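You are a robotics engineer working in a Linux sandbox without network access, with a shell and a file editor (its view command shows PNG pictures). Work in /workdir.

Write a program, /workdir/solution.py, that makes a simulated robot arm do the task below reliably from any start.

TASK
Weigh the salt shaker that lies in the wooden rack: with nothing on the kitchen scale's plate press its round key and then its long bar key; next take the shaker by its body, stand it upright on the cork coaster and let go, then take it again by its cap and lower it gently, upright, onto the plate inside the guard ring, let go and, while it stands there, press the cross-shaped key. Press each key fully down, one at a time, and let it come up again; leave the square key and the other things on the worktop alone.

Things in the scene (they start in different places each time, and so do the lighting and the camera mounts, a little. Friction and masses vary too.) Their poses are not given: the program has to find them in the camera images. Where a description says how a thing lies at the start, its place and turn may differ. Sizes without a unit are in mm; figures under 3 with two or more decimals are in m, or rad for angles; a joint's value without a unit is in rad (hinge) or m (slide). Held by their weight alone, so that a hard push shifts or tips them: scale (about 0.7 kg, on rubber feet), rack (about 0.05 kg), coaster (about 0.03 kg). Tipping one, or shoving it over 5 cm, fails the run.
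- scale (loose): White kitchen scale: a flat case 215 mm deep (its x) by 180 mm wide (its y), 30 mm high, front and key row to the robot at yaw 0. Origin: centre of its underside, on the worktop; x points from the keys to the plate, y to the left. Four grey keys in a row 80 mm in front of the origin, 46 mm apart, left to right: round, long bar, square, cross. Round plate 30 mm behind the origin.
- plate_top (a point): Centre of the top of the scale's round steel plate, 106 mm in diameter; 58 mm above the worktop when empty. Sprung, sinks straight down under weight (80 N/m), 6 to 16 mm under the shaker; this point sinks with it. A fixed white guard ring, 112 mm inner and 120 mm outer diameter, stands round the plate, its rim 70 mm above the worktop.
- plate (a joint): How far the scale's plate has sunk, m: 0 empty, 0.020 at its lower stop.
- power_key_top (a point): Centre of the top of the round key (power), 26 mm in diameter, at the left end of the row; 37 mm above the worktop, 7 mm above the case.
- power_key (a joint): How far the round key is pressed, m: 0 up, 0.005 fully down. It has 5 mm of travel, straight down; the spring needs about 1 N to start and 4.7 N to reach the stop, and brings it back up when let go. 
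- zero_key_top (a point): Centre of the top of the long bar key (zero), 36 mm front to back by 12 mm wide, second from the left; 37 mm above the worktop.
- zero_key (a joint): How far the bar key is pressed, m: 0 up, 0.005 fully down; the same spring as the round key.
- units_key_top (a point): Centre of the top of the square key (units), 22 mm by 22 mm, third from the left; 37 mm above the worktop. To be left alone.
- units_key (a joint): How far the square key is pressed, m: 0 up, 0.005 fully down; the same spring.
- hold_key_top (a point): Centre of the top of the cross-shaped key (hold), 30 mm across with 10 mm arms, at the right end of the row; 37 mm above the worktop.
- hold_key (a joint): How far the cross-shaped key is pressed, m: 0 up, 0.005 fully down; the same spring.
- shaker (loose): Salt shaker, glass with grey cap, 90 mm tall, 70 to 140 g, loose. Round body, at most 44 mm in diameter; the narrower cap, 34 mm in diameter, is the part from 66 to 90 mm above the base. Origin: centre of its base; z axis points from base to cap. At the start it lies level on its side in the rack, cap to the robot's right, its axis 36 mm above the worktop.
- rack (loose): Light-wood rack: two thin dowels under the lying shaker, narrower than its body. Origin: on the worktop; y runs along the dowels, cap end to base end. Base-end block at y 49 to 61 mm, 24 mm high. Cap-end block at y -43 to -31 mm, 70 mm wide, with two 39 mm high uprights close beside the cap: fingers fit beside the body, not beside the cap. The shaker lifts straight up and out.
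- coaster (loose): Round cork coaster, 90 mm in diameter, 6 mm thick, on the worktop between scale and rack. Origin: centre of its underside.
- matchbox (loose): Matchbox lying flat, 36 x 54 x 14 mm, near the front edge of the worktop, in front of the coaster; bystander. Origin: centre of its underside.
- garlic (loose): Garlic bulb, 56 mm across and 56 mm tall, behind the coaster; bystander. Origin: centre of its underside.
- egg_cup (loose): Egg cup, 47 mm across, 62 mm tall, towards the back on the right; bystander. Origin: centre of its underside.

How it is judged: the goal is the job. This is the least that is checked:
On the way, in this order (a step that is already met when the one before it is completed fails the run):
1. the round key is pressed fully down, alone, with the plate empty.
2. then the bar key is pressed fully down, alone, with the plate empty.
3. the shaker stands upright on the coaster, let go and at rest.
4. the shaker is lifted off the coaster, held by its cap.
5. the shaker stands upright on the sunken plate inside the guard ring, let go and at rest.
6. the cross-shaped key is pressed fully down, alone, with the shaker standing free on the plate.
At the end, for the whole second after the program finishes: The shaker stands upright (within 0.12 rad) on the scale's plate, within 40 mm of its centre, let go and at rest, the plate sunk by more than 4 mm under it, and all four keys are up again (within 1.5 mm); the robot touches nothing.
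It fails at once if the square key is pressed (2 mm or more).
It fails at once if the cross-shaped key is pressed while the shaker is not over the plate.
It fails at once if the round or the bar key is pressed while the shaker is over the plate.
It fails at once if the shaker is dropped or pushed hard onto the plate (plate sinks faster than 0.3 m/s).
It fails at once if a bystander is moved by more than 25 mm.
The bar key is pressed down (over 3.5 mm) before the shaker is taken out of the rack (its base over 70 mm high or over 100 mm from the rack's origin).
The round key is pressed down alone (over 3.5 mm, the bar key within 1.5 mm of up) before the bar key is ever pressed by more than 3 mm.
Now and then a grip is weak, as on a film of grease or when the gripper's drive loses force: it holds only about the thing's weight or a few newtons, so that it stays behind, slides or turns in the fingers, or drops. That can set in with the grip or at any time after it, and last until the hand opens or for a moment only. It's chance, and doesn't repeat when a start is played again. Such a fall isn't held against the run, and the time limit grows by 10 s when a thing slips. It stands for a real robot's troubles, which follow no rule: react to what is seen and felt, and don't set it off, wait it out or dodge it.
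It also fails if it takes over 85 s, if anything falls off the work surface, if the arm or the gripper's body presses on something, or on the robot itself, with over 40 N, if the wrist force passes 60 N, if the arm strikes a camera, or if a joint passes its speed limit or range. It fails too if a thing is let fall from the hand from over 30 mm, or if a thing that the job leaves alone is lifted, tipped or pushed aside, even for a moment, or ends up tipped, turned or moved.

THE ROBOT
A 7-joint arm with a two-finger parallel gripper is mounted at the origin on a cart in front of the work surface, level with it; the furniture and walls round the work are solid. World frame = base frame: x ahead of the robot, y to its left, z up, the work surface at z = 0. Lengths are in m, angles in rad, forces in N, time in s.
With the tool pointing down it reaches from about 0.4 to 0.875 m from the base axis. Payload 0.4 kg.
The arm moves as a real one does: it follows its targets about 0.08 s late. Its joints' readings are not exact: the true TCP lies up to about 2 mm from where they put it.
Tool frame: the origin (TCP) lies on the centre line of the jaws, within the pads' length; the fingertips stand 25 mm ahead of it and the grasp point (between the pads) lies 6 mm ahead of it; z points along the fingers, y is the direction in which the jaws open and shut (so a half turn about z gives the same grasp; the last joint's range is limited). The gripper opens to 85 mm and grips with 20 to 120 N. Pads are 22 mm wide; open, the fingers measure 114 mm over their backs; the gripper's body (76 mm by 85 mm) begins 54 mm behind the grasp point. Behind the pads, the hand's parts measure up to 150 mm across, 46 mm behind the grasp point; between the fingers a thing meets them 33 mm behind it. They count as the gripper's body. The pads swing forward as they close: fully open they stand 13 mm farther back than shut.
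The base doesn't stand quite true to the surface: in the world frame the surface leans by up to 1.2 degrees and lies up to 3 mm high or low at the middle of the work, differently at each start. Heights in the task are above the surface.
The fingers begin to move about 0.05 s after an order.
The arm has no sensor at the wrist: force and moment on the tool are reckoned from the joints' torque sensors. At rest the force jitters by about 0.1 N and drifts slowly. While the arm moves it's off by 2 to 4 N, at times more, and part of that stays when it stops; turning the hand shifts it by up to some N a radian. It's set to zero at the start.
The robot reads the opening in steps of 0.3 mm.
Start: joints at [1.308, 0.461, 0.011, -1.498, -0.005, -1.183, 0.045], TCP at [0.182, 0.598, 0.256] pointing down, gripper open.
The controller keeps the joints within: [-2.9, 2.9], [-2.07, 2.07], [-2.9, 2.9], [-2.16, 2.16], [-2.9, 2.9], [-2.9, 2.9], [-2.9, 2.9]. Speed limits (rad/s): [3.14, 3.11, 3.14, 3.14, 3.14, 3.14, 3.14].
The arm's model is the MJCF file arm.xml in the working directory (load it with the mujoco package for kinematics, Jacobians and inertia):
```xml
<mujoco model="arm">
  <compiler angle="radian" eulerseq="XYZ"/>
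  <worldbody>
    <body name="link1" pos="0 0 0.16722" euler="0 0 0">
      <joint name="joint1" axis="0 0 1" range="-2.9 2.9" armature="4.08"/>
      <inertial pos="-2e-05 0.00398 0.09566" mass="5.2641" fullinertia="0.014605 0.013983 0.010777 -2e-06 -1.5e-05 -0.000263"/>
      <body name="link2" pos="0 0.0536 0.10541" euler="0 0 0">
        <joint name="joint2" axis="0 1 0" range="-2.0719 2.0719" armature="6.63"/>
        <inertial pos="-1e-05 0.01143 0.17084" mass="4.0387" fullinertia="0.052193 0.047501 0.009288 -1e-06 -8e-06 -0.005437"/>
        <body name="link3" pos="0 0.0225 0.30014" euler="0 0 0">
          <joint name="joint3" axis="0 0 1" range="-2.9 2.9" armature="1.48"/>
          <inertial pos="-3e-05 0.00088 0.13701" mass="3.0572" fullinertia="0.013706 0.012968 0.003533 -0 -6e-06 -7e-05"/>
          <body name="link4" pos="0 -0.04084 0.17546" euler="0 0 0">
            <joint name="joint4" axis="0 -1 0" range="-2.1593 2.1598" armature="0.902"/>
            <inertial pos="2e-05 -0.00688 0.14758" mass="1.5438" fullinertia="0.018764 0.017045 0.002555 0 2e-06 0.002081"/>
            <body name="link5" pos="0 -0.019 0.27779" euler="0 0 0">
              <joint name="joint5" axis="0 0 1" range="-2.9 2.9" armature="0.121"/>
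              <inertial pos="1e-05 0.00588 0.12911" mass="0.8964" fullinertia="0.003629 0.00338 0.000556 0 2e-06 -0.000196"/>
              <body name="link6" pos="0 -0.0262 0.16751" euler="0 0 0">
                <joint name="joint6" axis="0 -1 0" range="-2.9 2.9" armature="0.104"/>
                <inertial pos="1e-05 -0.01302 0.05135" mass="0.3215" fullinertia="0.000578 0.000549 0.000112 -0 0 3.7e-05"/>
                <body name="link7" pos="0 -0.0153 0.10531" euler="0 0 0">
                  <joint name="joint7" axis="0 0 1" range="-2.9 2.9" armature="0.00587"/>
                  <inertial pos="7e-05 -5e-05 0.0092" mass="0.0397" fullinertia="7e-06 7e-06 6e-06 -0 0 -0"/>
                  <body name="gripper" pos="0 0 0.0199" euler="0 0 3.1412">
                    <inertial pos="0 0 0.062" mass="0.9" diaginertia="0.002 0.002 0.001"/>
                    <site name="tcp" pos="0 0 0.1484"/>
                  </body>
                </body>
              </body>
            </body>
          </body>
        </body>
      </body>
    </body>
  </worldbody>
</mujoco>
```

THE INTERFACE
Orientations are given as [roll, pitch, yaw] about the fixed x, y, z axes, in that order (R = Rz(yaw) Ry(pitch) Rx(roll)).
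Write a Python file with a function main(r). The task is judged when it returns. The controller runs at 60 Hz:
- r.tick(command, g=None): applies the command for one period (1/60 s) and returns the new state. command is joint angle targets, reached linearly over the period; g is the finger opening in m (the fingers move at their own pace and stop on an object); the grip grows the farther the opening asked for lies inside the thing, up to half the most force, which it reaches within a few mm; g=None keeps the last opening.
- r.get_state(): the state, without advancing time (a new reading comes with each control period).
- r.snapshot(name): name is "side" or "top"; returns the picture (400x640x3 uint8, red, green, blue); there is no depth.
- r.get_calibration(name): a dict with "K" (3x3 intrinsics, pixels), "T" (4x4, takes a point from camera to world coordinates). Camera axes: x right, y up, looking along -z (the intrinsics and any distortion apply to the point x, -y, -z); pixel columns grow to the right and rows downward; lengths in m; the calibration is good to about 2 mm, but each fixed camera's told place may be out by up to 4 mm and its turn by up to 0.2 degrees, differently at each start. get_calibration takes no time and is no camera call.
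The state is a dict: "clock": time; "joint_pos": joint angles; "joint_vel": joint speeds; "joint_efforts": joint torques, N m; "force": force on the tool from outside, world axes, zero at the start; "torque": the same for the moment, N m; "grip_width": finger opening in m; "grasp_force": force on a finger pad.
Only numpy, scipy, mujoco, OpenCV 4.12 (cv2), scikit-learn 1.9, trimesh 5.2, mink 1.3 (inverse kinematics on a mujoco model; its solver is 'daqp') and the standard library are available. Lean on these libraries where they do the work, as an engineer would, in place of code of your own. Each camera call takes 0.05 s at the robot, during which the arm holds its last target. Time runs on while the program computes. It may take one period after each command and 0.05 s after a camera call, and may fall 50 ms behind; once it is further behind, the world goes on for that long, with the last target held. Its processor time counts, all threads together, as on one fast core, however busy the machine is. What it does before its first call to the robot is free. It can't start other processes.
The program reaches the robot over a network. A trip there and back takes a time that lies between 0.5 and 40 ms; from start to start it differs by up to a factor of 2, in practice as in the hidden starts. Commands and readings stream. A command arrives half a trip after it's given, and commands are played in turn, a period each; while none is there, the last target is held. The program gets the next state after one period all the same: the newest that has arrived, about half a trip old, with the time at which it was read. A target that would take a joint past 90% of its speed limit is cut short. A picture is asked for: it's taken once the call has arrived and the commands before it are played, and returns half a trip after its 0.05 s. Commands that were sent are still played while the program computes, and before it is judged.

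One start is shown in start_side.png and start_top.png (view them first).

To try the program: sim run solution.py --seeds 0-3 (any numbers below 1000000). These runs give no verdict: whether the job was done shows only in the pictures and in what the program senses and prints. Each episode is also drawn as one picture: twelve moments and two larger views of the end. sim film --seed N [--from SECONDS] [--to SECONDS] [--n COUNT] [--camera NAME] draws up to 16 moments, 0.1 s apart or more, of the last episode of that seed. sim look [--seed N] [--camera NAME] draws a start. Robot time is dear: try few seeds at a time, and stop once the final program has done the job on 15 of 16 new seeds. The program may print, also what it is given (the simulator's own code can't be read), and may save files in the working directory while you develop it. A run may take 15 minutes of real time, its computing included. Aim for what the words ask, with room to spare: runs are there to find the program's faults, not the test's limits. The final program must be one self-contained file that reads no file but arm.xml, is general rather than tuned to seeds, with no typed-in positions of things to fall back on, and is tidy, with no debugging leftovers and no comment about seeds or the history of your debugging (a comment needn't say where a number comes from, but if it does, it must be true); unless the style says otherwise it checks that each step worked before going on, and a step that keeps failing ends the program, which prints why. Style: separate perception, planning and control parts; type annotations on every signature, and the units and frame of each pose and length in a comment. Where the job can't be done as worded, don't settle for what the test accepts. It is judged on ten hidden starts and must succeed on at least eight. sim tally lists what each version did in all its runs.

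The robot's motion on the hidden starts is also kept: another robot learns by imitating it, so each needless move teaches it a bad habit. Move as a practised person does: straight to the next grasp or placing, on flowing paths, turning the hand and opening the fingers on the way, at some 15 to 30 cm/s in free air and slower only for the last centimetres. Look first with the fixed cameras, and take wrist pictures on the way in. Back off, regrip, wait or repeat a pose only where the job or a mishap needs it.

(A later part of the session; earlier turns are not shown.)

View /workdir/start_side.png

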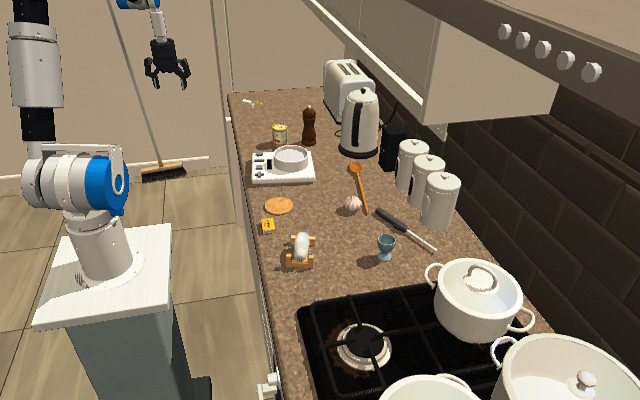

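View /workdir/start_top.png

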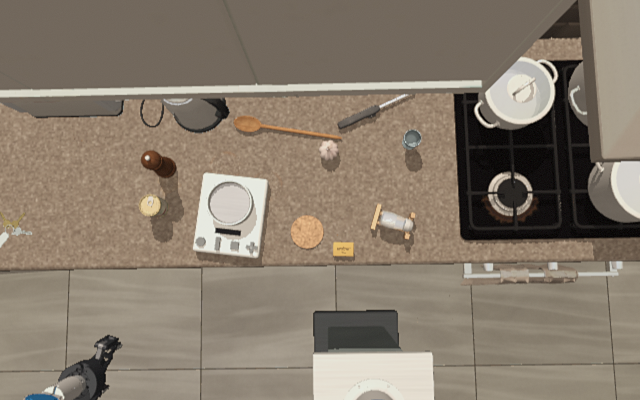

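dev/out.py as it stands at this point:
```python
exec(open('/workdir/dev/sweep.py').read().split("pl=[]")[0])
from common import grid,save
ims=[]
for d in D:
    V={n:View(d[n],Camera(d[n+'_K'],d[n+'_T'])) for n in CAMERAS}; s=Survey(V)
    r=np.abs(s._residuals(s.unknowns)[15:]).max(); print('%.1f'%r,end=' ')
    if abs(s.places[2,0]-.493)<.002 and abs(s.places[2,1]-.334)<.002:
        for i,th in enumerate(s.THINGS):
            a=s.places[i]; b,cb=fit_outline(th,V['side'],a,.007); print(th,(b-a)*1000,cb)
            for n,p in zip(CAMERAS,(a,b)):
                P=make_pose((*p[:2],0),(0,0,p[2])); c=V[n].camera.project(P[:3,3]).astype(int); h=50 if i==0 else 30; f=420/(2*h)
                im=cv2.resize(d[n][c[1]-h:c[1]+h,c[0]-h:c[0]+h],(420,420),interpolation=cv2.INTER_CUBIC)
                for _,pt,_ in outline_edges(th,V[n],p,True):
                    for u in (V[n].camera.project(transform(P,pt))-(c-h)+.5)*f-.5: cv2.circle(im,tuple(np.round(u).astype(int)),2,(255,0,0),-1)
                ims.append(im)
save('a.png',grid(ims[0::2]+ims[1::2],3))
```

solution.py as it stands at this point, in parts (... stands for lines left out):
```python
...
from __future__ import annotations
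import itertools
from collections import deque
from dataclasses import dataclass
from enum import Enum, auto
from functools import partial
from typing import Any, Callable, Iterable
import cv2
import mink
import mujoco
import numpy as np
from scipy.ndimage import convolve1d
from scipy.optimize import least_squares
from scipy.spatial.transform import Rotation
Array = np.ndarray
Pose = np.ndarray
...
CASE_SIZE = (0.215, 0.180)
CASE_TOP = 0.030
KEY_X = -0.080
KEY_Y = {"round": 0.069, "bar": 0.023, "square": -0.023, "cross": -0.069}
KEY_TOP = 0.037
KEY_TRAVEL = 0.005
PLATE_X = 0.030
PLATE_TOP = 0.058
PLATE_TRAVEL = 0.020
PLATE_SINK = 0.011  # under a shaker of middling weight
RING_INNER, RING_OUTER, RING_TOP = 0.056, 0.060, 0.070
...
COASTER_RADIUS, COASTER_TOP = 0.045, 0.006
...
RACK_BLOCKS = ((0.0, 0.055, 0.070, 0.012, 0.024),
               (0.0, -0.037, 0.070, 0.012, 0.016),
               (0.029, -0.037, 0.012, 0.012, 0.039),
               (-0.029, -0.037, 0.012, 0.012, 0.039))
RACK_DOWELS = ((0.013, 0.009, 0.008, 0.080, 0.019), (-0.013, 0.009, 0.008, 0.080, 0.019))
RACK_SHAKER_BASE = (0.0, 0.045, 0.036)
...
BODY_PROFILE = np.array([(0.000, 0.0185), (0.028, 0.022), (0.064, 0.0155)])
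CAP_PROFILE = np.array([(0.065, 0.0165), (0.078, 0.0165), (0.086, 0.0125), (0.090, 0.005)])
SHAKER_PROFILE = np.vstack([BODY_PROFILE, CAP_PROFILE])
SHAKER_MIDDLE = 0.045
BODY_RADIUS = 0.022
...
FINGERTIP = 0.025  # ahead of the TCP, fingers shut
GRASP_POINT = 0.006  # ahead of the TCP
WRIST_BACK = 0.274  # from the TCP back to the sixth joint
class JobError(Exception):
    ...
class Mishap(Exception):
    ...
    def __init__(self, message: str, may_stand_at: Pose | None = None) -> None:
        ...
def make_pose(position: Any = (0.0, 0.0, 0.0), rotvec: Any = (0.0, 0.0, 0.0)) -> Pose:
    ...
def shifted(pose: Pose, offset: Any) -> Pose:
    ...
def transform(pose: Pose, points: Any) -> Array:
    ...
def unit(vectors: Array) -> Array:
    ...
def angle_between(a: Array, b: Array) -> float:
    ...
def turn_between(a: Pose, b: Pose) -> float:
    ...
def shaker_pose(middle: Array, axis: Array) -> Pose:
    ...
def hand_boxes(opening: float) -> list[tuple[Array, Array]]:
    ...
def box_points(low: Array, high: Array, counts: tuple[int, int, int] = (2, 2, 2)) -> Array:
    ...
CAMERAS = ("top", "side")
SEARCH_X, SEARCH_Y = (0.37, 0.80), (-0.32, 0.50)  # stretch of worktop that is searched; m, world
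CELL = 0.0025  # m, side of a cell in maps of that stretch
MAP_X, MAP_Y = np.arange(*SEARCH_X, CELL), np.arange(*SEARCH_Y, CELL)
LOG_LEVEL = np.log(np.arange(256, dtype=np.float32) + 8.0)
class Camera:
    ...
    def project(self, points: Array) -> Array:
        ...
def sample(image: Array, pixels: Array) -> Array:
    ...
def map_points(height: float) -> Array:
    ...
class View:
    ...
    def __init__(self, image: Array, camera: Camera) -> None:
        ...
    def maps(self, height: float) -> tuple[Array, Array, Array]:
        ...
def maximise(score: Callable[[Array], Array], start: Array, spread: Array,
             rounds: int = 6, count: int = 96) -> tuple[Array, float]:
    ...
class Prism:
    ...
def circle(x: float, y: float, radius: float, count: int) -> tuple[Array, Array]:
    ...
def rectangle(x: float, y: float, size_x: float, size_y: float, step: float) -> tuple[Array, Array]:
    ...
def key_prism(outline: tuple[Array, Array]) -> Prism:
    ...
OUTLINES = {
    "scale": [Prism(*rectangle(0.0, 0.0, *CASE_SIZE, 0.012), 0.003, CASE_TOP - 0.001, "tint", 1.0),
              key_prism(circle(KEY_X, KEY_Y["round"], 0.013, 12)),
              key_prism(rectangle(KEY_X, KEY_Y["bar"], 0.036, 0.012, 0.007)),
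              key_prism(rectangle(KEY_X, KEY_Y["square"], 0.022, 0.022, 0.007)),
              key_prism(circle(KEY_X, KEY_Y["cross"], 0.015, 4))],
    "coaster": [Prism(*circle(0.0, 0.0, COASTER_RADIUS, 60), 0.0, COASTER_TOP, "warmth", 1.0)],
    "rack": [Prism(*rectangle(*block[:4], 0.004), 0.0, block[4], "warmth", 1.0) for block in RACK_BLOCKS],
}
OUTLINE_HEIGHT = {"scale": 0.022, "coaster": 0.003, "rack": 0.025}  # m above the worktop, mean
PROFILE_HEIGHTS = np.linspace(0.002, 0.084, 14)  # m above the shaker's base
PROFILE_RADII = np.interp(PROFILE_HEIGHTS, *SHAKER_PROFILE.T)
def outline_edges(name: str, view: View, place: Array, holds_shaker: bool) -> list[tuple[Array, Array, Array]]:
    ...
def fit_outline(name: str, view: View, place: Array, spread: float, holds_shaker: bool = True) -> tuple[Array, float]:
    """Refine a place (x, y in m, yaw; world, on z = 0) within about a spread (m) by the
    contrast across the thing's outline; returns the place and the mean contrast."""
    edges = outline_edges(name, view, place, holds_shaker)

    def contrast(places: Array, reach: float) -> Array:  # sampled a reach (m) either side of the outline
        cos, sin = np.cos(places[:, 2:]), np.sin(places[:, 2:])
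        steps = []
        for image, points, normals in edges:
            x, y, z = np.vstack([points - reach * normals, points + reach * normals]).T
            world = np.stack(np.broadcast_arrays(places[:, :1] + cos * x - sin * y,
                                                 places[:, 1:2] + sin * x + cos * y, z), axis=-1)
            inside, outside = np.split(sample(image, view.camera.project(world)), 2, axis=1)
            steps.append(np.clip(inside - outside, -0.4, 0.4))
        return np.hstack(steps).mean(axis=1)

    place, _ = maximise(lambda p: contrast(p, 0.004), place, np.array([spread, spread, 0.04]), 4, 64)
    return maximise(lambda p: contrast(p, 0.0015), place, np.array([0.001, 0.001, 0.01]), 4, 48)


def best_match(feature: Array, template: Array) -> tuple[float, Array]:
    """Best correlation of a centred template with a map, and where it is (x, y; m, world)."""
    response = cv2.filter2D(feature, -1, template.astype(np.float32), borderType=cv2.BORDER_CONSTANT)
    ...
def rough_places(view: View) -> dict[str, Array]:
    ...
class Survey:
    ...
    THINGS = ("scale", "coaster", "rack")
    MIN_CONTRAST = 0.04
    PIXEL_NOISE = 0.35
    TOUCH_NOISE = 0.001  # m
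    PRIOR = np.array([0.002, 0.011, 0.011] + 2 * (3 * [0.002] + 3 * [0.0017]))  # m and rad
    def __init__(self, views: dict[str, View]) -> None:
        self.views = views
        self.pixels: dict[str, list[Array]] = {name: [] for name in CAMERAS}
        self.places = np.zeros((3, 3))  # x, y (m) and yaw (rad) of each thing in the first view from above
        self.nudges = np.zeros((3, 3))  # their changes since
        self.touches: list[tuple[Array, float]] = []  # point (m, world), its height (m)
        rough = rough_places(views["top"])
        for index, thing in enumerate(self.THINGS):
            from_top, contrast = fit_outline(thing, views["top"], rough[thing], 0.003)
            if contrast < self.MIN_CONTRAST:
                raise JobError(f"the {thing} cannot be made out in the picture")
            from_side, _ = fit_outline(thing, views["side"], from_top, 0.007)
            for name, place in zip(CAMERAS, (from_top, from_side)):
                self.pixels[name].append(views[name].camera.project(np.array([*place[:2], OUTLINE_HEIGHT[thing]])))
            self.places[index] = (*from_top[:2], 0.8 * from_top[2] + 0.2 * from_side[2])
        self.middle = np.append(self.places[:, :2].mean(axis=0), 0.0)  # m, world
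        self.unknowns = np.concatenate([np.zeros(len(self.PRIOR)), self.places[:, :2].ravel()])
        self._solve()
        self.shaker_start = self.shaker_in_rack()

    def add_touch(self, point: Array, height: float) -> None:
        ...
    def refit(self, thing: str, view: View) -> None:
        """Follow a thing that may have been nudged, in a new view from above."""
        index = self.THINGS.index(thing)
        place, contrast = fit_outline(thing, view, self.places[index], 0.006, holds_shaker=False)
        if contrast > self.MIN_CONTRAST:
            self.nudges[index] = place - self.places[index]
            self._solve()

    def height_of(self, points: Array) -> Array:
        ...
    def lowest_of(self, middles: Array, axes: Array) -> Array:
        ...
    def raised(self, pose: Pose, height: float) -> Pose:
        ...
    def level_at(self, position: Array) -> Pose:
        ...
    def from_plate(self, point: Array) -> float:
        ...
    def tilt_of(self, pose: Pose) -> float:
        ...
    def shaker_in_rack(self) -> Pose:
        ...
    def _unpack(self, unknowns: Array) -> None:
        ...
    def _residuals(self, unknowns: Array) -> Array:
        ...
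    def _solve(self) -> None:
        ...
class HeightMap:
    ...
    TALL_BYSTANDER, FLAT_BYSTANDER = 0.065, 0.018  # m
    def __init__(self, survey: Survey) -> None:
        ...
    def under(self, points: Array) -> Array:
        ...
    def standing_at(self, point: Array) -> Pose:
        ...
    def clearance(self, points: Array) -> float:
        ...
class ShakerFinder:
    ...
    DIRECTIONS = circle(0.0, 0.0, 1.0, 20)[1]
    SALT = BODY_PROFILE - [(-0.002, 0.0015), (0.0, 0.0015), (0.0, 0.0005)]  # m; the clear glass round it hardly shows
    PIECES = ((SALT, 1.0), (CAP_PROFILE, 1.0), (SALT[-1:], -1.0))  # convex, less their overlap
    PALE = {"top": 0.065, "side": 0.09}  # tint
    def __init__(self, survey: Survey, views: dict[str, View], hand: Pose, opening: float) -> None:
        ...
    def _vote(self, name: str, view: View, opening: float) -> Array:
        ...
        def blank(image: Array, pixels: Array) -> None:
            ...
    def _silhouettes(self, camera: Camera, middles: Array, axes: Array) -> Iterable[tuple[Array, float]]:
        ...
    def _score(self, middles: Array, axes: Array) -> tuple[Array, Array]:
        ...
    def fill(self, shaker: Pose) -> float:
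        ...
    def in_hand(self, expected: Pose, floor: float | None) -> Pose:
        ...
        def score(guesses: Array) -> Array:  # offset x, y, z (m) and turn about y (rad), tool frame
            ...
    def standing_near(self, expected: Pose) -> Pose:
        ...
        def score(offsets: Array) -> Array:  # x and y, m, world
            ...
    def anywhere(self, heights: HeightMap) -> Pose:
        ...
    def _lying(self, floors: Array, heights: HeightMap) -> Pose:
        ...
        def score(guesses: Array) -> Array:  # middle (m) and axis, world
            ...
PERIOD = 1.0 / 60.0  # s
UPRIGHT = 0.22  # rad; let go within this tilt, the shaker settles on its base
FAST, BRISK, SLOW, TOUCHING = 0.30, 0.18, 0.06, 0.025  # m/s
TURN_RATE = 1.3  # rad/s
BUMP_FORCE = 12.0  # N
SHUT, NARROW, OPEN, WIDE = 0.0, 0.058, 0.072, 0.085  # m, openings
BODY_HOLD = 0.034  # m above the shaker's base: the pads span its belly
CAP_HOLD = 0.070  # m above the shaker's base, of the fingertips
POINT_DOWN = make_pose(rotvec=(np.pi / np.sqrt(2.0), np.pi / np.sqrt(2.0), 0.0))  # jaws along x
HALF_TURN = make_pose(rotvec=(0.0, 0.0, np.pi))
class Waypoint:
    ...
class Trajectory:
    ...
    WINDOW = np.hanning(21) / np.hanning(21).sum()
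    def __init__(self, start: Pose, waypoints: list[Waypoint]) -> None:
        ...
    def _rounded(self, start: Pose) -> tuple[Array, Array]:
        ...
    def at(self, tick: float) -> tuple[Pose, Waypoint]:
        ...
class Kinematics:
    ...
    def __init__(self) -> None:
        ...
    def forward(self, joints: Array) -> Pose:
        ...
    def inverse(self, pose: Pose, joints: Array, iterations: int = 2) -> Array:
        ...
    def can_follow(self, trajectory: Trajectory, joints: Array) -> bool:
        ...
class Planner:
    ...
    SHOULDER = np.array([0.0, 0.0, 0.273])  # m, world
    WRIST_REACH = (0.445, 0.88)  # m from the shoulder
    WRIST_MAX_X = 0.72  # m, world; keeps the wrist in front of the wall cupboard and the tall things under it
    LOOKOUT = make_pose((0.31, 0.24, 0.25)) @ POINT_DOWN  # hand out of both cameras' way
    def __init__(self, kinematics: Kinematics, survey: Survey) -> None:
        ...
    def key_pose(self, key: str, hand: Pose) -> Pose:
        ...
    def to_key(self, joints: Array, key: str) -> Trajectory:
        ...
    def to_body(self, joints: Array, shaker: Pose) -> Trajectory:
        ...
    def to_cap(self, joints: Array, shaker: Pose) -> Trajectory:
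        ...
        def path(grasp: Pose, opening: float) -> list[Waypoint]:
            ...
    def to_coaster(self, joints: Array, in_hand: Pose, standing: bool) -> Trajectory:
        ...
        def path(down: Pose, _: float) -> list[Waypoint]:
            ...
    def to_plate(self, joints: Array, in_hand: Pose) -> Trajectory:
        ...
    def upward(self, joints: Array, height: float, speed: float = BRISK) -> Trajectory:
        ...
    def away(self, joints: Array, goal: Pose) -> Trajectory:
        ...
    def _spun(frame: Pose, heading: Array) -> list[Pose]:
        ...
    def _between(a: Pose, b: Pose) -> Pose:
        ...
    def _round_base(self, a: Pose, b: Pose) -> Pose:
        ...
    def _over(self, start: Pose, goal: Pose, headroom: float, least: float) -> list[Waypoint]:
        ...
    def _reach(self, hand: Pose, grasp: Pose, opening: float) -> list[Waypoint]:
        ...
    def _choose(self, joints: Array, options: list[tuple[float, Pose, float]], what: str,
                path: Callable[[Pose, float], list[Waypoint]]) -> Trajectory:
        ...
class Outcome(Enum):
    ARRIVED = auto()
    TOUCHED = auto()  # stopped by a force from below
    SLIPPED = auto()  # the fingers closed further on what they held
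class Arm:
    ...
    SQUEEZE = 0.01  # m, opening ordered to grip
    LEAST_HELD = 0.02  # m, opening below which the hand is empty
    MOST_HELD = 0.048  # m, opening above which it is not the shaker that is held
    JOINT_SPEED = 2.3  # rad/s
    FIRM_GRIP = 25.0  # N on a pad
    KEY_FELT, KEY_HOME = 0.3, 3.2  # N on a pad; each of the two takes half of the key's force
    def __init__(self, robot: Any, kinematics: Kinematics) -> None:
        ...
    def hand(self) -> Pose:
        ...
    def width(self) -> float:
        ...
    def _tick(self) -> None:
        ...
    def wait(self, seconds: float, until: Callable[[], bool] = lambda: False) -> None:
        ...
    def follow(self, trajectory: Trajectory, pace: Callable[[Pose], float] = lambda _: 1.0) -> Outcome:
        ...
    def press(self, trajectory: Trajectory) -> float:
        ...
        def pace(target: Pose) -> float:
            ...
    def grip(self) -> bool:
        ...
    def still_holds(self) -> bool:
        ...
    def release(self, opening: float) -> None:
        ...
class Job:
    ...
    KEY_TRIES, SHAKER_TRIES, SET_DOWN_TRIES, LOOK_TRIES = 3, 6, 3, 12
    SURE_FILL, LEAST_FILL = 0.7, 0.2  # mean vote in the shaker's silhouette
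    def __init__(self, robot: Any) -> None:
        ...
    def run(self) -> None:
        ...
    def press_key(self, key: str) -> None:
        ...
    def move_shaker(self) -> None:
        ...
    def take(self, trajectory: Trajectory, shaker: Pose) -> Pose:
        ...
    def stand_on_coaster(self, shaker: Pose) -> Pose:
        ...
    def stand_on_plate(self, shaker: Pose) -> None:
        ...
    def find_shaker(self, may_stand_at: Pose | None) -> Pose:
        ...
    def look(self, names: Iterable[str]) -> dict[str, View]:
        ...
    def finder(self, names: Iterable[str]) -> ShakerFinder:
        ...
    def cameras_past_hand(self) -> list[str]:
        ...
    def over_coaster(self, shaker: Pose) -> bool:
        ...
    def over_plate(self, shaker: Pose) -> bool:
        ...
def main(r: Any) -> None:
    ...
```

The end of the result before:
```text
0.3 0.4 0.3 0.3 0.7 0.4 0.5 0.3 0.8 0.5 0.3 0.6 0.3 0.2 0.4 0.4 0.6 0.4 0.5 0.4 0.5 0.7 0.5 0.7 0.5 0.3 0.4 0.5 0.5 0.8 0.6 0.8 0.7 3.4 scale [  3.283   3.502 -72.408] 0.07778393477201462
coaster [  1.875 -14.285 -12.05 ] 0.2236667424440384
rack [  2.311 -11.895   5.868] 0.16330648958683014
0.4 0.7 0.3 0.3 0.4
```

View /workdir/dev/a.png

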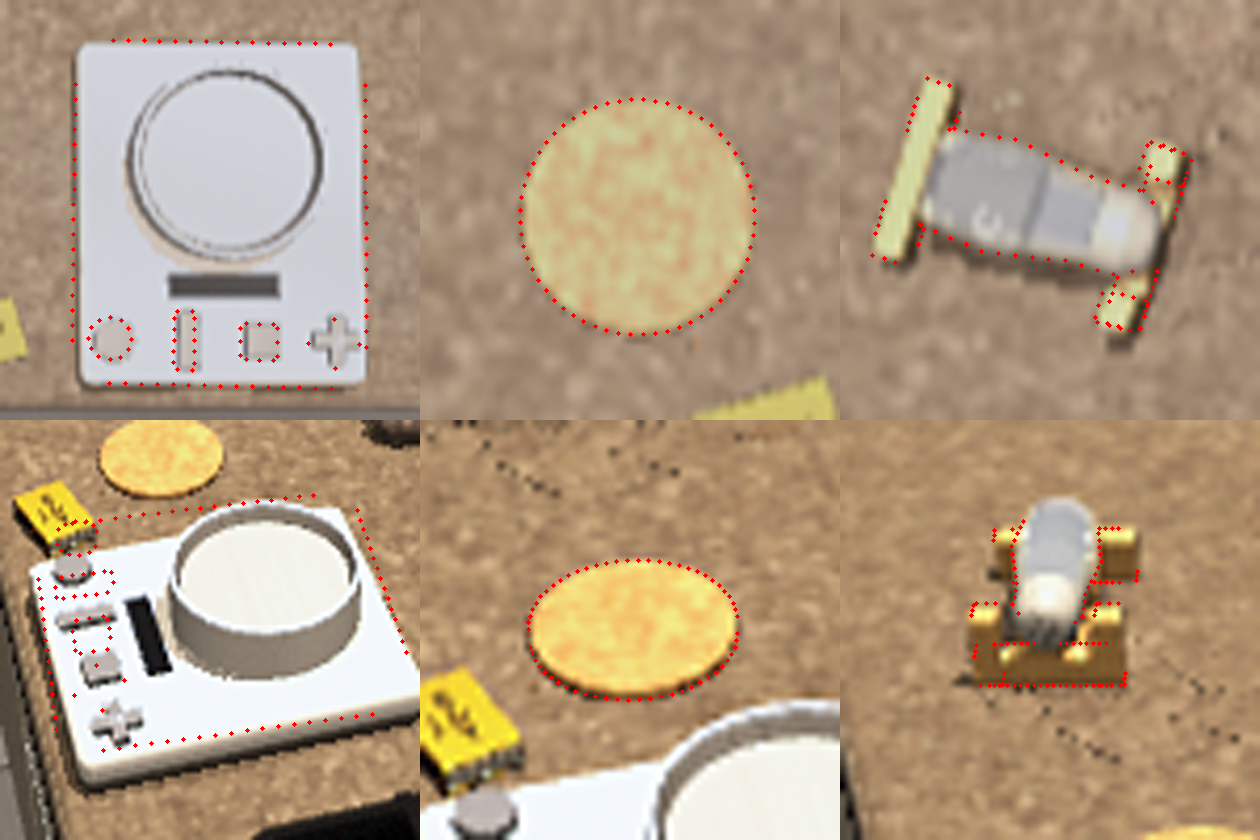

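```bash
cd /workdir; python - <<'E'
s=open('solution.py').read()
def rep(a,b):
    global s
    assert s.count(a)==1,a
    s=s.replace(a,b)
rep('''    place, _ = maximise(lambda p: contrast(p, 0.004), place, np.array([spread, spread, 0.04]), 4, 64)
''','''    offsets = np.arange(-spread, spread + 0.001, 0.004)
    grid = place + np.array(list(itertools.product(offsets, offsets, [0.0])))
    place = grid[np.argmax(contrast(grid, 0.004))]
    place, _ = maximise(lambda p: contrast(p, 0.004), place, np.array([0.003, 0.003, 0.035]), 4, 64)
''')
rep("within about a spread","within a spread")
rep('rough[thing], 0.003)','rough[thing], 0.004)'); rep('from_top, 0.007)','from_top, 0.028)'); rep("self.places[index], 0.006,","self.places[index], 0.02,")
open('solution.py','w').write(s)
E
sed -i 's/a,.007)/a,.028)/' dev/out.py; python dev/out.py; echo; sim run solution.py --seeds 100-107
```

```text
0.4 0.4 0.3 0.3 0.7 0.5 0.5 0.3 0.7 0.5 0.3 0.6 0.3 0.2 0.4 0.4 0.6 0.5 0.5 0.3 0.5 0.6 0.5 0.7 0.5 0.3 0.4 0.5 0.5 0.7 0.6 0.7 0.7 1.0 scale [  0.213 -20.554   1.8  ] 0.16294372081756592
coaster [  2.013 -14.025 -27.769] 0.2224777638912201
rack [  2.295 -11.818   4.111] 0.16341714560985565
0.4 0.7 0.3 0.3 0.5 
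seed 100: ran (16.87 s, 0.1 s of it while the program computed)
  peaks (forces smoothed over 0.04 s; joint_speed as a share of its limit): {'wrist_N': 10.26, 'joint_speed': 0.73}
  printed:
    round key pressed, 4.7 mm of travel felt
    bar key pressed, 4.6 mm of travel felt
    shaker on the coaster, let go at 0.04 rad of tilt
    shaker on the plate, seen with fill 0.48
    cross key pressed, 4.9 mm of travel felt
    done
seed 101: ran (17.86 s, 0.07 s of it while the program computed)
  peaks (forces smoothed over 0.04 s; joint_speed as a share of its limit): {'wrist_N': 12.07, 'joint_speed': 0.58}
  printed:
    round key pressed, 4.8 mm of travel felt
    bar key pressed, 5.0 mm of travel felt
    shaker on the coaster, let go at 0.01 rad of tilt
    shaker on the plate, seen with fill 0.56
    cross key pressed, 5.0 mm of travel felt
    done
seed 102: ran (16.98 s, 0.08 s of it while the program computed)
  peaks (forces smoothed over 0.04 s; joint_speed as a share of its limit): {'wrist_N': 12.42, 'joint_speed': 0.71}
  printed:
    round key pressed, 4.7 mm of travel felt
    bar key pressed, 5.1 mm of travel felt
    shaker on the coaster, let go at 0.05 rad of tilt
    shaker on the plate, seen with fill 0.60
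    cross key pressed, 5.0 mm of travel felt
    done
seed 103: ran (17.34 s, 0.09 s of it while the program computed)
  peaks (forces smoothed over 0.04 s; joint_speed as a share of its limit): {'wrist_N': 10.59, 'joint_speed': 0.74}
  printed:
    round key pressed, 4.6 mm of travel felt
    bar key pressed, 4.5 mm of travel felt
    shaker on the coaster, let go at 0.00 rad of tilt
    shaker on the plate, seen with fill 0.57
    cross key pressed, 5.0 mm of travel felt
    done
seed 104: ran (19.03 s, 0.14 s of it while the program computed)
  peaks (forces smoothed over 0.04 s; joint_speed as a share of its limit): {'wrist_N': 11.01, 'joint_speed': 0.73}
  printed:
    round key pressed, 4.7 mm of travel felt
    bar key pressed, 5.0 mm of travel felt
    shaker on the coaster, let go at 0.04 rad of tilt
    the cap slipped out of the hand; looking for it
    the shaker has stayed behind, standing
    shaker on the plate, seen with fill 0.64
    cross key pressed, 5.3 mm of travel felt
    done
seed 105: ran (17.65 s, 0.05 s of it while the program computed)
  peaks (forces smoothed over 0.04 s; joint_speed as a share of its limit): {'wrist_N': 12.47, 'joint_speed': 0.55}
  printed:
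    round key pressed, 5.0 mm of travel felt
    bar key pressed, 5.0 mm of travel felt
    shaker on the coaster, let go at 0.01 rad of tilt
    shaker on the plate, seen with fill 0.53
    cross key pressed, 5.0 mm of travel felt
    done
seed 106: ran (17.77 s, 0.08 s of it while the program computed)
  peaks (forces smoothed over 0.04 s; joint_speed as a share of its limit): {'wrist_N': 12.62, 'joint_speed': 0.53}
  printed:
    round key pressed, 4.9 mm of travel felt
    bar key pressed, 5.0 mm of travel felt
    shaker on the coaster, let go at 0.06 rad of tilt
    shaker on the plate, seen with fill 0.58
    cross key pressed, 5.1 mm of travel felt
    done
seed 107: ran (16.87 s, 0.05 s of it while the program computed)
  peaks (forces smoothed over 0.04 s; joint_speed as a share of its limit): {'wrist_N': 11.16, 'joint_speed': 0.73}
  printed:
    round key pressed, 5.1 mm of travel felt
    bar key pressed, 4.9 mm of travel felt
    shaker on the coaster, let go at 0.03 rad of tilt
    shaker on the plate, seen with fill 0.57
    cross key pressed, 5.0 mm of travel felt
    done
seed 100 drawn, picture: /workdir/pics/film_49_100.png
seed 101 drawn, picture: /workdir/pics/film_49_101.png
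seed 102 drawn, picture: /workdir/pics/film_49_102.png
seed 103 drawn, picture: /workdir/pics/film_49_103.png
seed 104 drawn, picture: /workdir/pics/film_49_104.png
seed 105 drawn, picture: /workdir/pics/film_49_105.png
seed 106 drawn, picture: /workdir/pics/film_49_106.png
seed 107 drawn, picture: /workdir/pics/film_49_107.png
8 run
```

```bash
cd /workdir; sim run solution.py --seeds 108-115; python - <<'E'
import cv2,glob,numpy as np
for name,seeds in (('e1',range(100,108)),('e2',range(108,116))):
    ims=[]
    for s in seeds:
        im=cv2.imread(glob.glob(f'pics/film_*_{s}.png')[0])
        o=np.hstack([cv2.resize(im[0:225,0:300][70:190,105:225],(280,280),interpolation=cv2.INTER_CUBIC),im[770:1050,110:490],im[790:1070,790:1070]]); cv2.putText(o,str(s),(4,20),0,.7,(0,255,255),2); ims.append(o)
    cv2.imwrite(f'dev/{name}.png',np.vstack([np.hstack(ims[i:i+2]) for i in range(0,8,2)]))
E
```

View /workdir/dev/e1.png

View /workdir/dev/e2.png

```text
seed 108: ran (16.92 s, 0.07 s of it while the program computed)
  peaks (forces smoothed over 0.04 s; joint_speed as a share of its limit): {'wrist_N': 10.9, 'joint_speed': 0.67}
  printed:
    round key pressed, 5.1 mm of travel felt
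    bar key pressed, 4.7 mm of travel felt
    shaker on the coaster, let go at 0.01 rad of tilt
    shaker on the plate, seen with fill 0.54
    cross key pressed, 5.1 mm of travel felt
    done
seed 109: ran (16.56 s, 0.06 s of it while the program computed)
  peaks (forces smoothed over 0.04 s; joint_speed as a share of its limit): {'wrist_N': 12.85, 'joint_speed': 0.73}
  printed:
    round key pressed, 4.6 mm of travel felt
    bar key pressed, 5.0 mm of travel felt
    shaker on the coaster, let go at 0.03 rad of tilt
    shaker on the plate, seen with fill 0.54
    cross key pressed, 4.8 mm of travel felt
    done
seed 110: ran (17.79 s, 0.07 s of it while the program computed)
  peaks (forces smoothed over 0.04 s; joint_speed as a share of its limit): {'wrist_N': 12.27, 'joint_speed': 0.58}
  printed:
    round key pressed, 4.9 mm of travel felt
    bar key pressed, 4.9 mm of travel felt
    shaker on the coaster, let go at 0.00 rad of tilt
    shaker on the plate, seen with fill 0.56
    cross key pressed, 4.7 mm of travel felt
    done
seed 111: ran (18.92 s, 0.08 s of it while the program computed)
  peaks (forces smoothed over 0.04 s; joint_speed as a share of its limit): {'wrist_N': 10.2, 'joint_speed': 0.74}
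  printed:
    round key pressed, 5.1 mm of travel felt
    bar key pressed, 4.5 mm of travel felt
    shaker on the coaster, let go at 0.03 rad of tilt
    the cap slipped out of the hand; looking for it
    the shaker has stayed behind, standing
    shaker on the plate, seen with fill 0.65
    cross key pressed, 4.7 mm of travel felt
    done
seed 112: ran (19.11 s, 0.07 s of it while the program computed)
  peaks (forces smoothed over 0.04 s; joint_speed as a share of its limit): {'wrist_N': 16.84, 'joint_speed': 0.74}
  printed:
    round key pressed, 4.7 mm of travel felt
    bar key pressed, 4.6 mm of travel felt
    shaker on the coaster, let go at 0.03 rad of tilt
    the cap slipped out of the hand; looking for it
    the shaker has stayed behind, standing
    shaker on the plate, seen with fill 0.58
    cross key pressed, 4.7 mm of travel felt
    done
seed 113: ran (18.13 s, 0.11 s of it while the program computed)
  peaks (forces smoothed over 0.04 s; joint_speed as a share of its limit): {'wrist_N': 12.21, 'joint_speed': 0.59}
  printed:
    round key pressed, 5.2 mm of travel felt
    bar key pressed, 4.7 mm of travel felt
    shaker on the coaster, let go at 0.01 rad of tilt
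    shaker on the plate, seen with fill 0.56
    cross key pressed, 4.7 mm of travel felt
    done
seed 114: ran (17.82 s, 0.07 s of it while the program computed)
  peaks (forces smoothed over 0.04 s; joint_speed as a share of its limit): {'wrist_N': 11.86, 'joint_speed': 0.56}
  printed:
    round key pressed, 5.0 mm of travel felt
    bar key pressed, 5.1 mm of travel felt
    shaker on the coaster, let go at 0.03 rad of tilt
    shaker on the plate, seen with fill 0.58
    cross key pressed, 4.8 mm of travel felt
    done
seed 115: ran (17.9 s, 0.07 s of it while the program computed)
  peaks (forces smoothed over 0.04 s; joint_speed as a share of its limit): {'wrist_N': 11.98, 'joint_speed': 0.61}
  printed:
    round key pressed, 5.0 mm of travel felt
    bar key pressed, 4.8 mm of travel felt
    shaker on the coaster, let go at 0.03 rad of tilt
    shaker on the plate, seen with fill 0.56
    cross key pressed, 4.9 mm of travel felt
    done
seed 108 drawn, picture: /workdir/pics/film_57_108.png
seed 109 drawn, picture: /workdir/pics/film_57_109.png
seed 110 drawn, picture: /workdir/pics/film_57_110.png
seed 111 drawn, picture: /workdir/pics/film_57_111.png
seed 112 drawn, picture: /workdir/pics/film_57_112.png
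seed 113 drawn, picture: /workdir/pics/film_57_113.png
seed 114 drawn, picture: /workdir/pics/film_57_114.png
seed 115 drawn, picture: /workdir/pics/film_57_115.png
8 run
```

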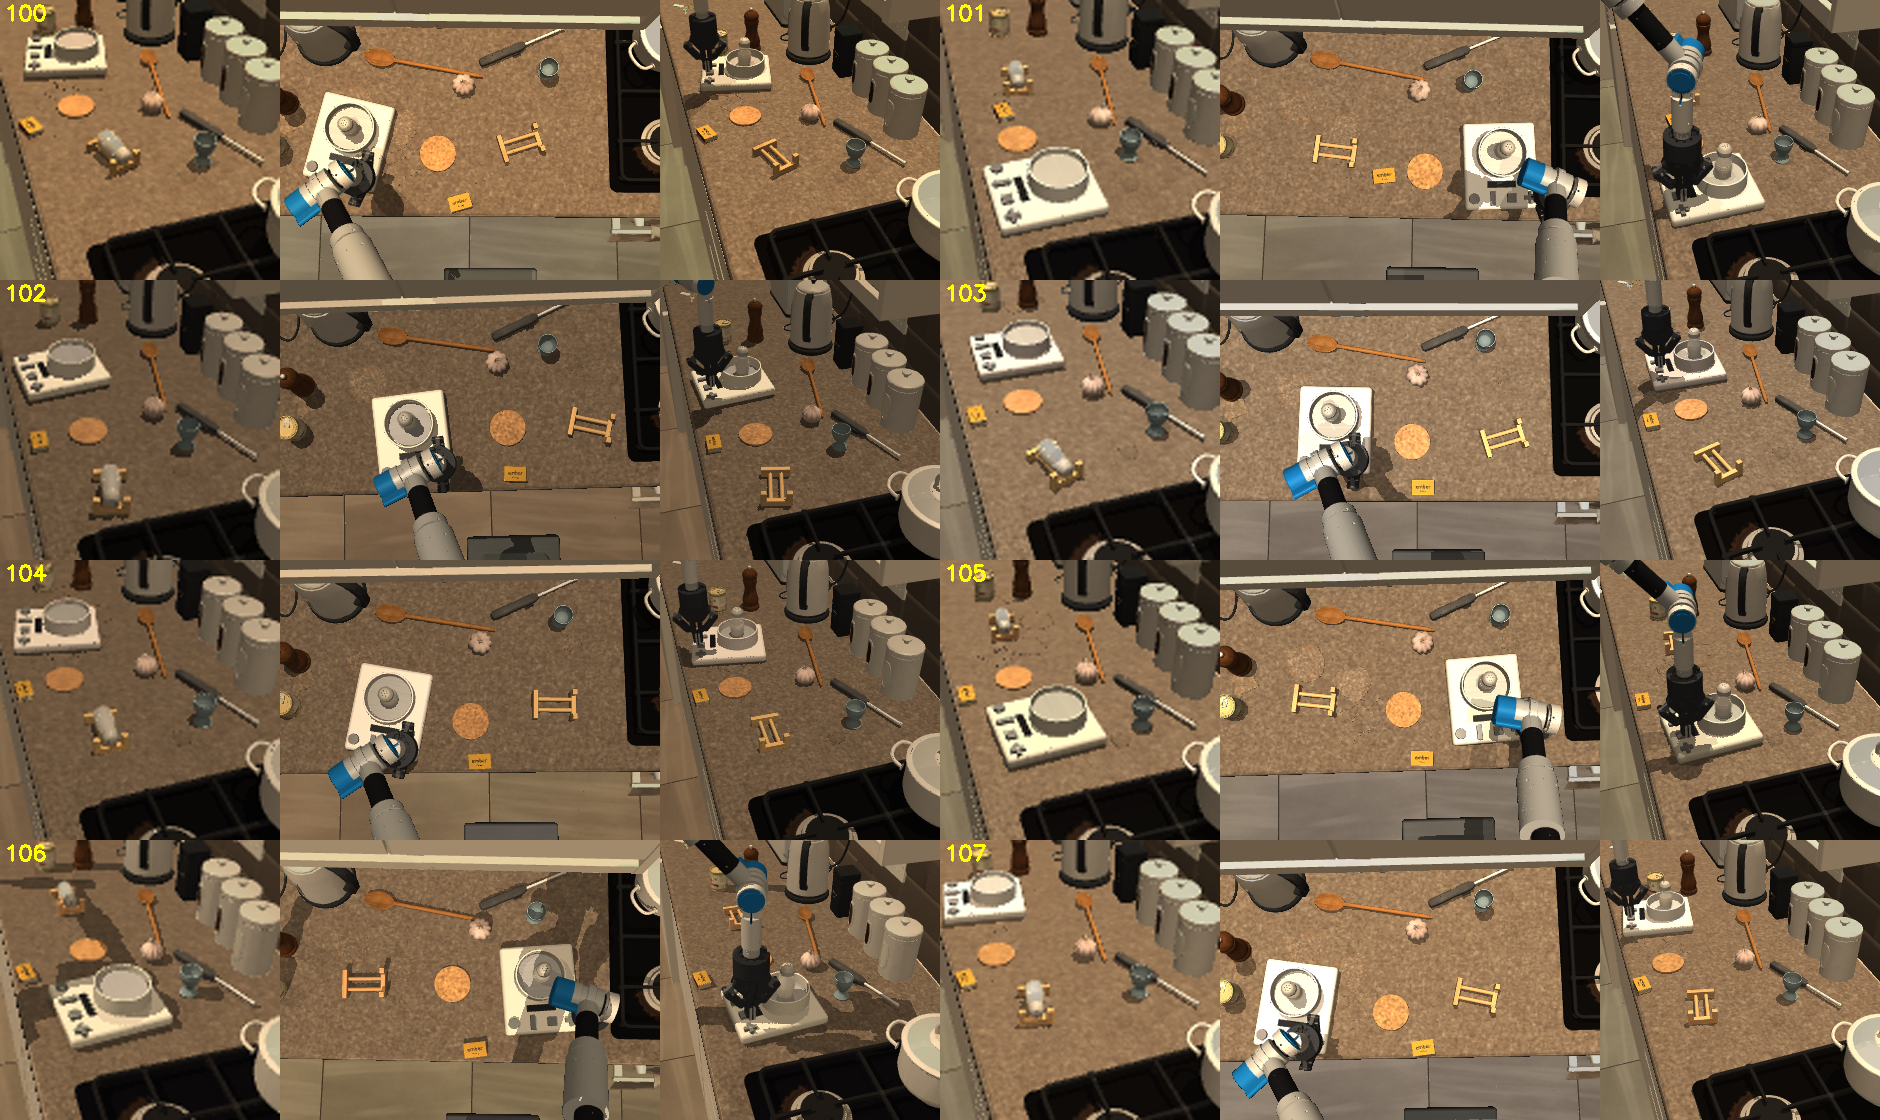

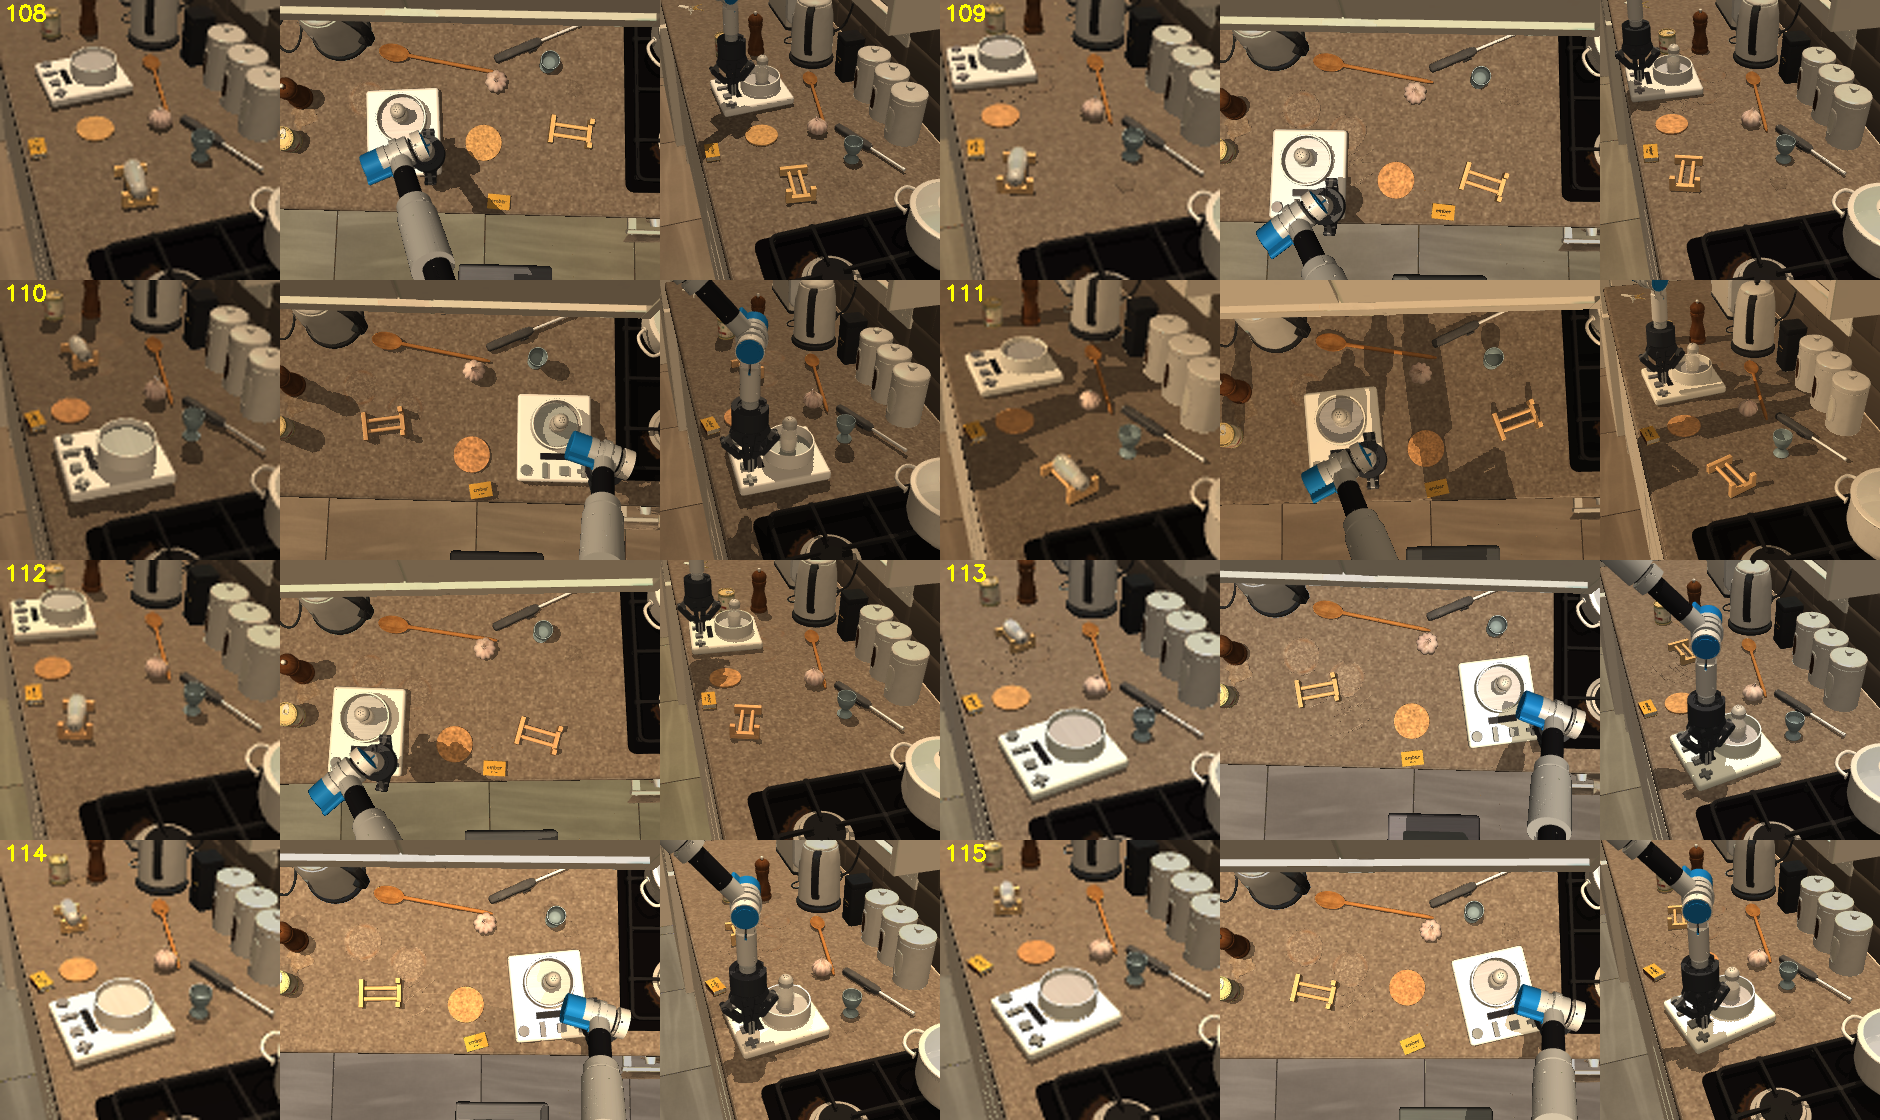

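```bash
cd /workdir; python - <<'E'
import pickle,glob,numpy as np
for f in sorted(glob.glob('dev/log/r*.pkl')+glob.glob('dev/log/old/r*.pkl')):
    log=pickle.load(open(f,'rb'))[0]
    for i in range(8,len(log)-8):
        if log[i][0].startswith('follow/stand') and log[i][1]['grasp_force']<40<=log[i-1][1]['grasp_force'] and all(abs(l[2]-.01)<1e-6 for l in log[i-8:i+1]):
            print(f[-10:-4],log[i][0][-7:],' '.join('%.1f/%.0f'%(l[1]['grip_width']*1000,l[1]['grasp_force']) for l in log[i-4:i+9]))
E
sim film --seed 112 --from 10.6 --to 12.1 --n 16 --camera side; sim tally solution.py | tail -8; rm -rf __pycache__
```

```text
693039 n_plate 29.5/61 29.5/61 29.5/61 29.8/49 30.7/22 31.0/15 31.2/7 31.2/3 30.4/0 28.1/2 25.6/0 22.7/0 20.2/0
871460 coaster 39.8/60 39.8/60 39.8/60 39.8/60 40.6/32 41.2/20 41.7/10 40.3/35 39.5/61 39.5/60 39.5/60 39.5/60 39.5/60
050650 n_plate 30.7/59 30.7/59 30.7/59 30.7/59 31.5/32 32.4/19 32.9/10 33.2/6 33.2/6 33.2/2 32.7/0 30.4/0 27.5/0
511483 coaster 40.3/60 40.3/60 40.3/60 40.3/60 40.9/33 41.2/26 41.5/22 41.5/21 40.3/60 40.3/60 40.3/60 40.3/60 40.3/60
680094 coaster 40.0/60 40.0/60 40.0/60 40.3/49 41.2/25 41.5/19 41.5/16 41.7/15 40.0/62 40.0/60 40.0/60 40.0/60 40.0/60
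373761 n_plate 29.8/61 29.8/61 29.8/61 30.1/49 31.2/23 31.5/14 31.8/7 31.8/4 31.8/2 31.8/0 31.0/0 29.0/0 26.1/0
808081 coaster 40.3/60 40.3/60 40.3/60 40.6/48 41.2/25 41.7/14 42.0/8 42.3/5 40.3/65 40.0/60 40.0/60 40.0/60 40.0/60
808081 coaster 40.0/60 40.0/60 40.0/60 40.0/60 40.9/32 41.5/20 41.7/11 42.0/9 42.0/8 40.0/66 40.0/60 40.0/60 40.0/60
051740 coaster 40.0/60 40.0/60 40.0/60 40.3/49 41.2/26 41.5/20 41.5/17 40.3/53 40.0/61 40.0/60 40.0/60 40.0/60 40.0/60
051740 coaster 39.5/55 39.5/51 39.5/46 39.5/40 39.5/38 39.5/37 39.5/37 39.5/37 39.5/36 39.5/36 38.6/64 38.6/61 38.6/61
picture: /workdir/pics/part_1_112.png
version 7, dev/wrapped.py: 1 runs, on seeds 23; peak wrist force 12 N, highest fall 24 mm, largest shift of a thing to be left alone 6 mm
version 8, dev/wrapped.py: 2 runs, on seeds 26-27; peak wrist force 13 N, highest fall 24 mm, largest shift of a thing to be left alone 7 mm
version 9, dev/wrapped.py: 2 runs, on seeds 28-29; peak wrist force 11 N, highest fall 54 mm, largest shift of a thing to be left alone 1 mm
version 10, dev/wrapped.py: 2 runs, on seeds 30-31; peak wrist force 32 N, highest fall 29 mm, largest shift of a thing to be left alone 2 mm
version 11, dev/wrapped.py: 2 runs, on seeds 32-33; peak wrist force 12 N, highest fall 0 mm, largest shift of a thing to be left alone 3 mm
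version 12, dev/wrapped.py: 2 runs, on seeds 34-35; peak wrist force 14 N, highest fall 0 mm, largest shift of a thing to be left alone 4 mm
version 13, dev/wrapped.py: 1 runs, on seeds 36; peak wrist force 12 N, highest fall 12 mm, largest shift of a thing to be left alone 3 mm
version 14, solution.py as it stands: 16 runs, on seeds 100-115; peak wrist force 17 N, highest fall 0 mm, largest shift of a thing to be left alone 5 mm
```

View /workdir/pics/part_1_112.png

```bash
cd /workdir; sim tally
```

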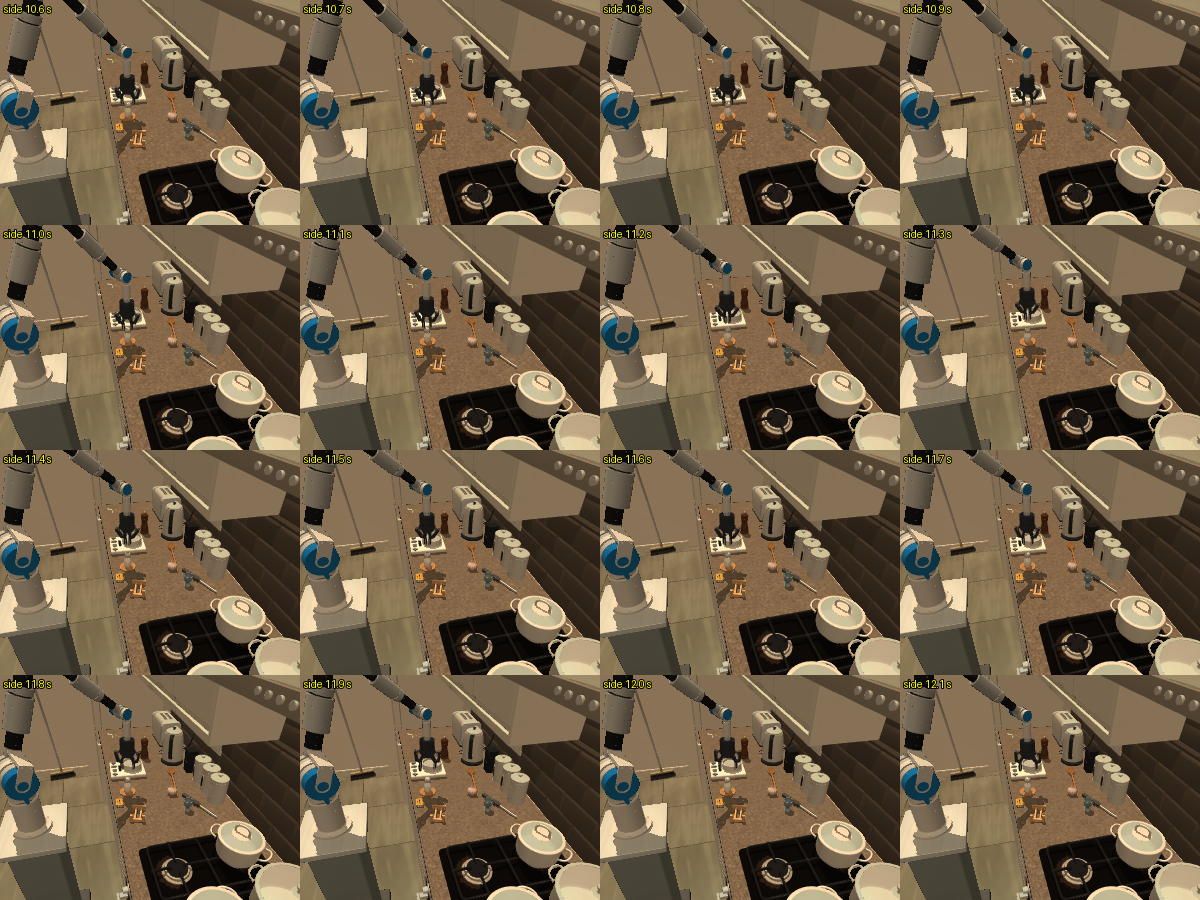

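```text
versions 1-2: 14 runs
version 3, dev/wrapped.py: 3 runs, on seeds 2-4; peak wrist force 16 N, highest fall 0 mm, largest shift of a thing to be left alone 4 mm
version 4, dev/wrapped.py: 6 runs, on seeds 5-10; peak wrist force 18 N, highest fall 0 mm, largest shift of a thing to be left alone 3 mm
version 5, dev/wrapped.py: 3 runs, on seeds 20-22; peak wrist force 12 N, highest fall 39 mm, largest shift of a thing to be left alone 3 mm
version 6, dev/wrapped.py: 3 runs, on seeds 23-25; peak wrist force 38 N, highest fall 642 mm, largest shift of a thing to be left alone 1737 mm
version 7, dev/wrapped.py: 1 runs, on seeds 23; peak wrist force 12 N, highest fall 24 mm, largest shift of a thing to be left alone 6 mm
version 8, dev/wrapped.py: 2 runs, on seeds 26-27; peak wrist force 13 N, highest fall 24 mm, largest shift of a thing to be left alone 7 mm
version 9, dev/wrapped.py: 2 runs, on seeds 28-29; peak wrist force 11 N, highest fall 54 mm, largest shift of a thing to be left alone 1 mm
version 10, dev/wrapped.py: 2 runs, on seeds 30-31; peak wrist force 32 N, highest fall 29 mm, largest shift of a thing to be left alone 2 mm
version 11, dev/wrapped.py: 2 runs, on seeds 32-33; peak wrist force 12 N, highest fall 0 mm, largest shift of a thing to be left alone 3 mm
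version 12, dev/wrapped.py: 2 runs, on seeds 34-35; peak wrist force 14 N, highest fall 0 mm, largest shift of a thing to be left alone 4 mm
version 13, dev/wrapped.py: 1 runs, on seeds 36; peak wrist force 12 N, highest fall 12 mm, largest shift of a thing to be left alone 3 mm
version 14, solution.py as it stands: 16 runs, on seeds 100-115; peak wrist force 17 N, highest fall 0 mm, largest shift of a thing to be left alone 5 mm
```

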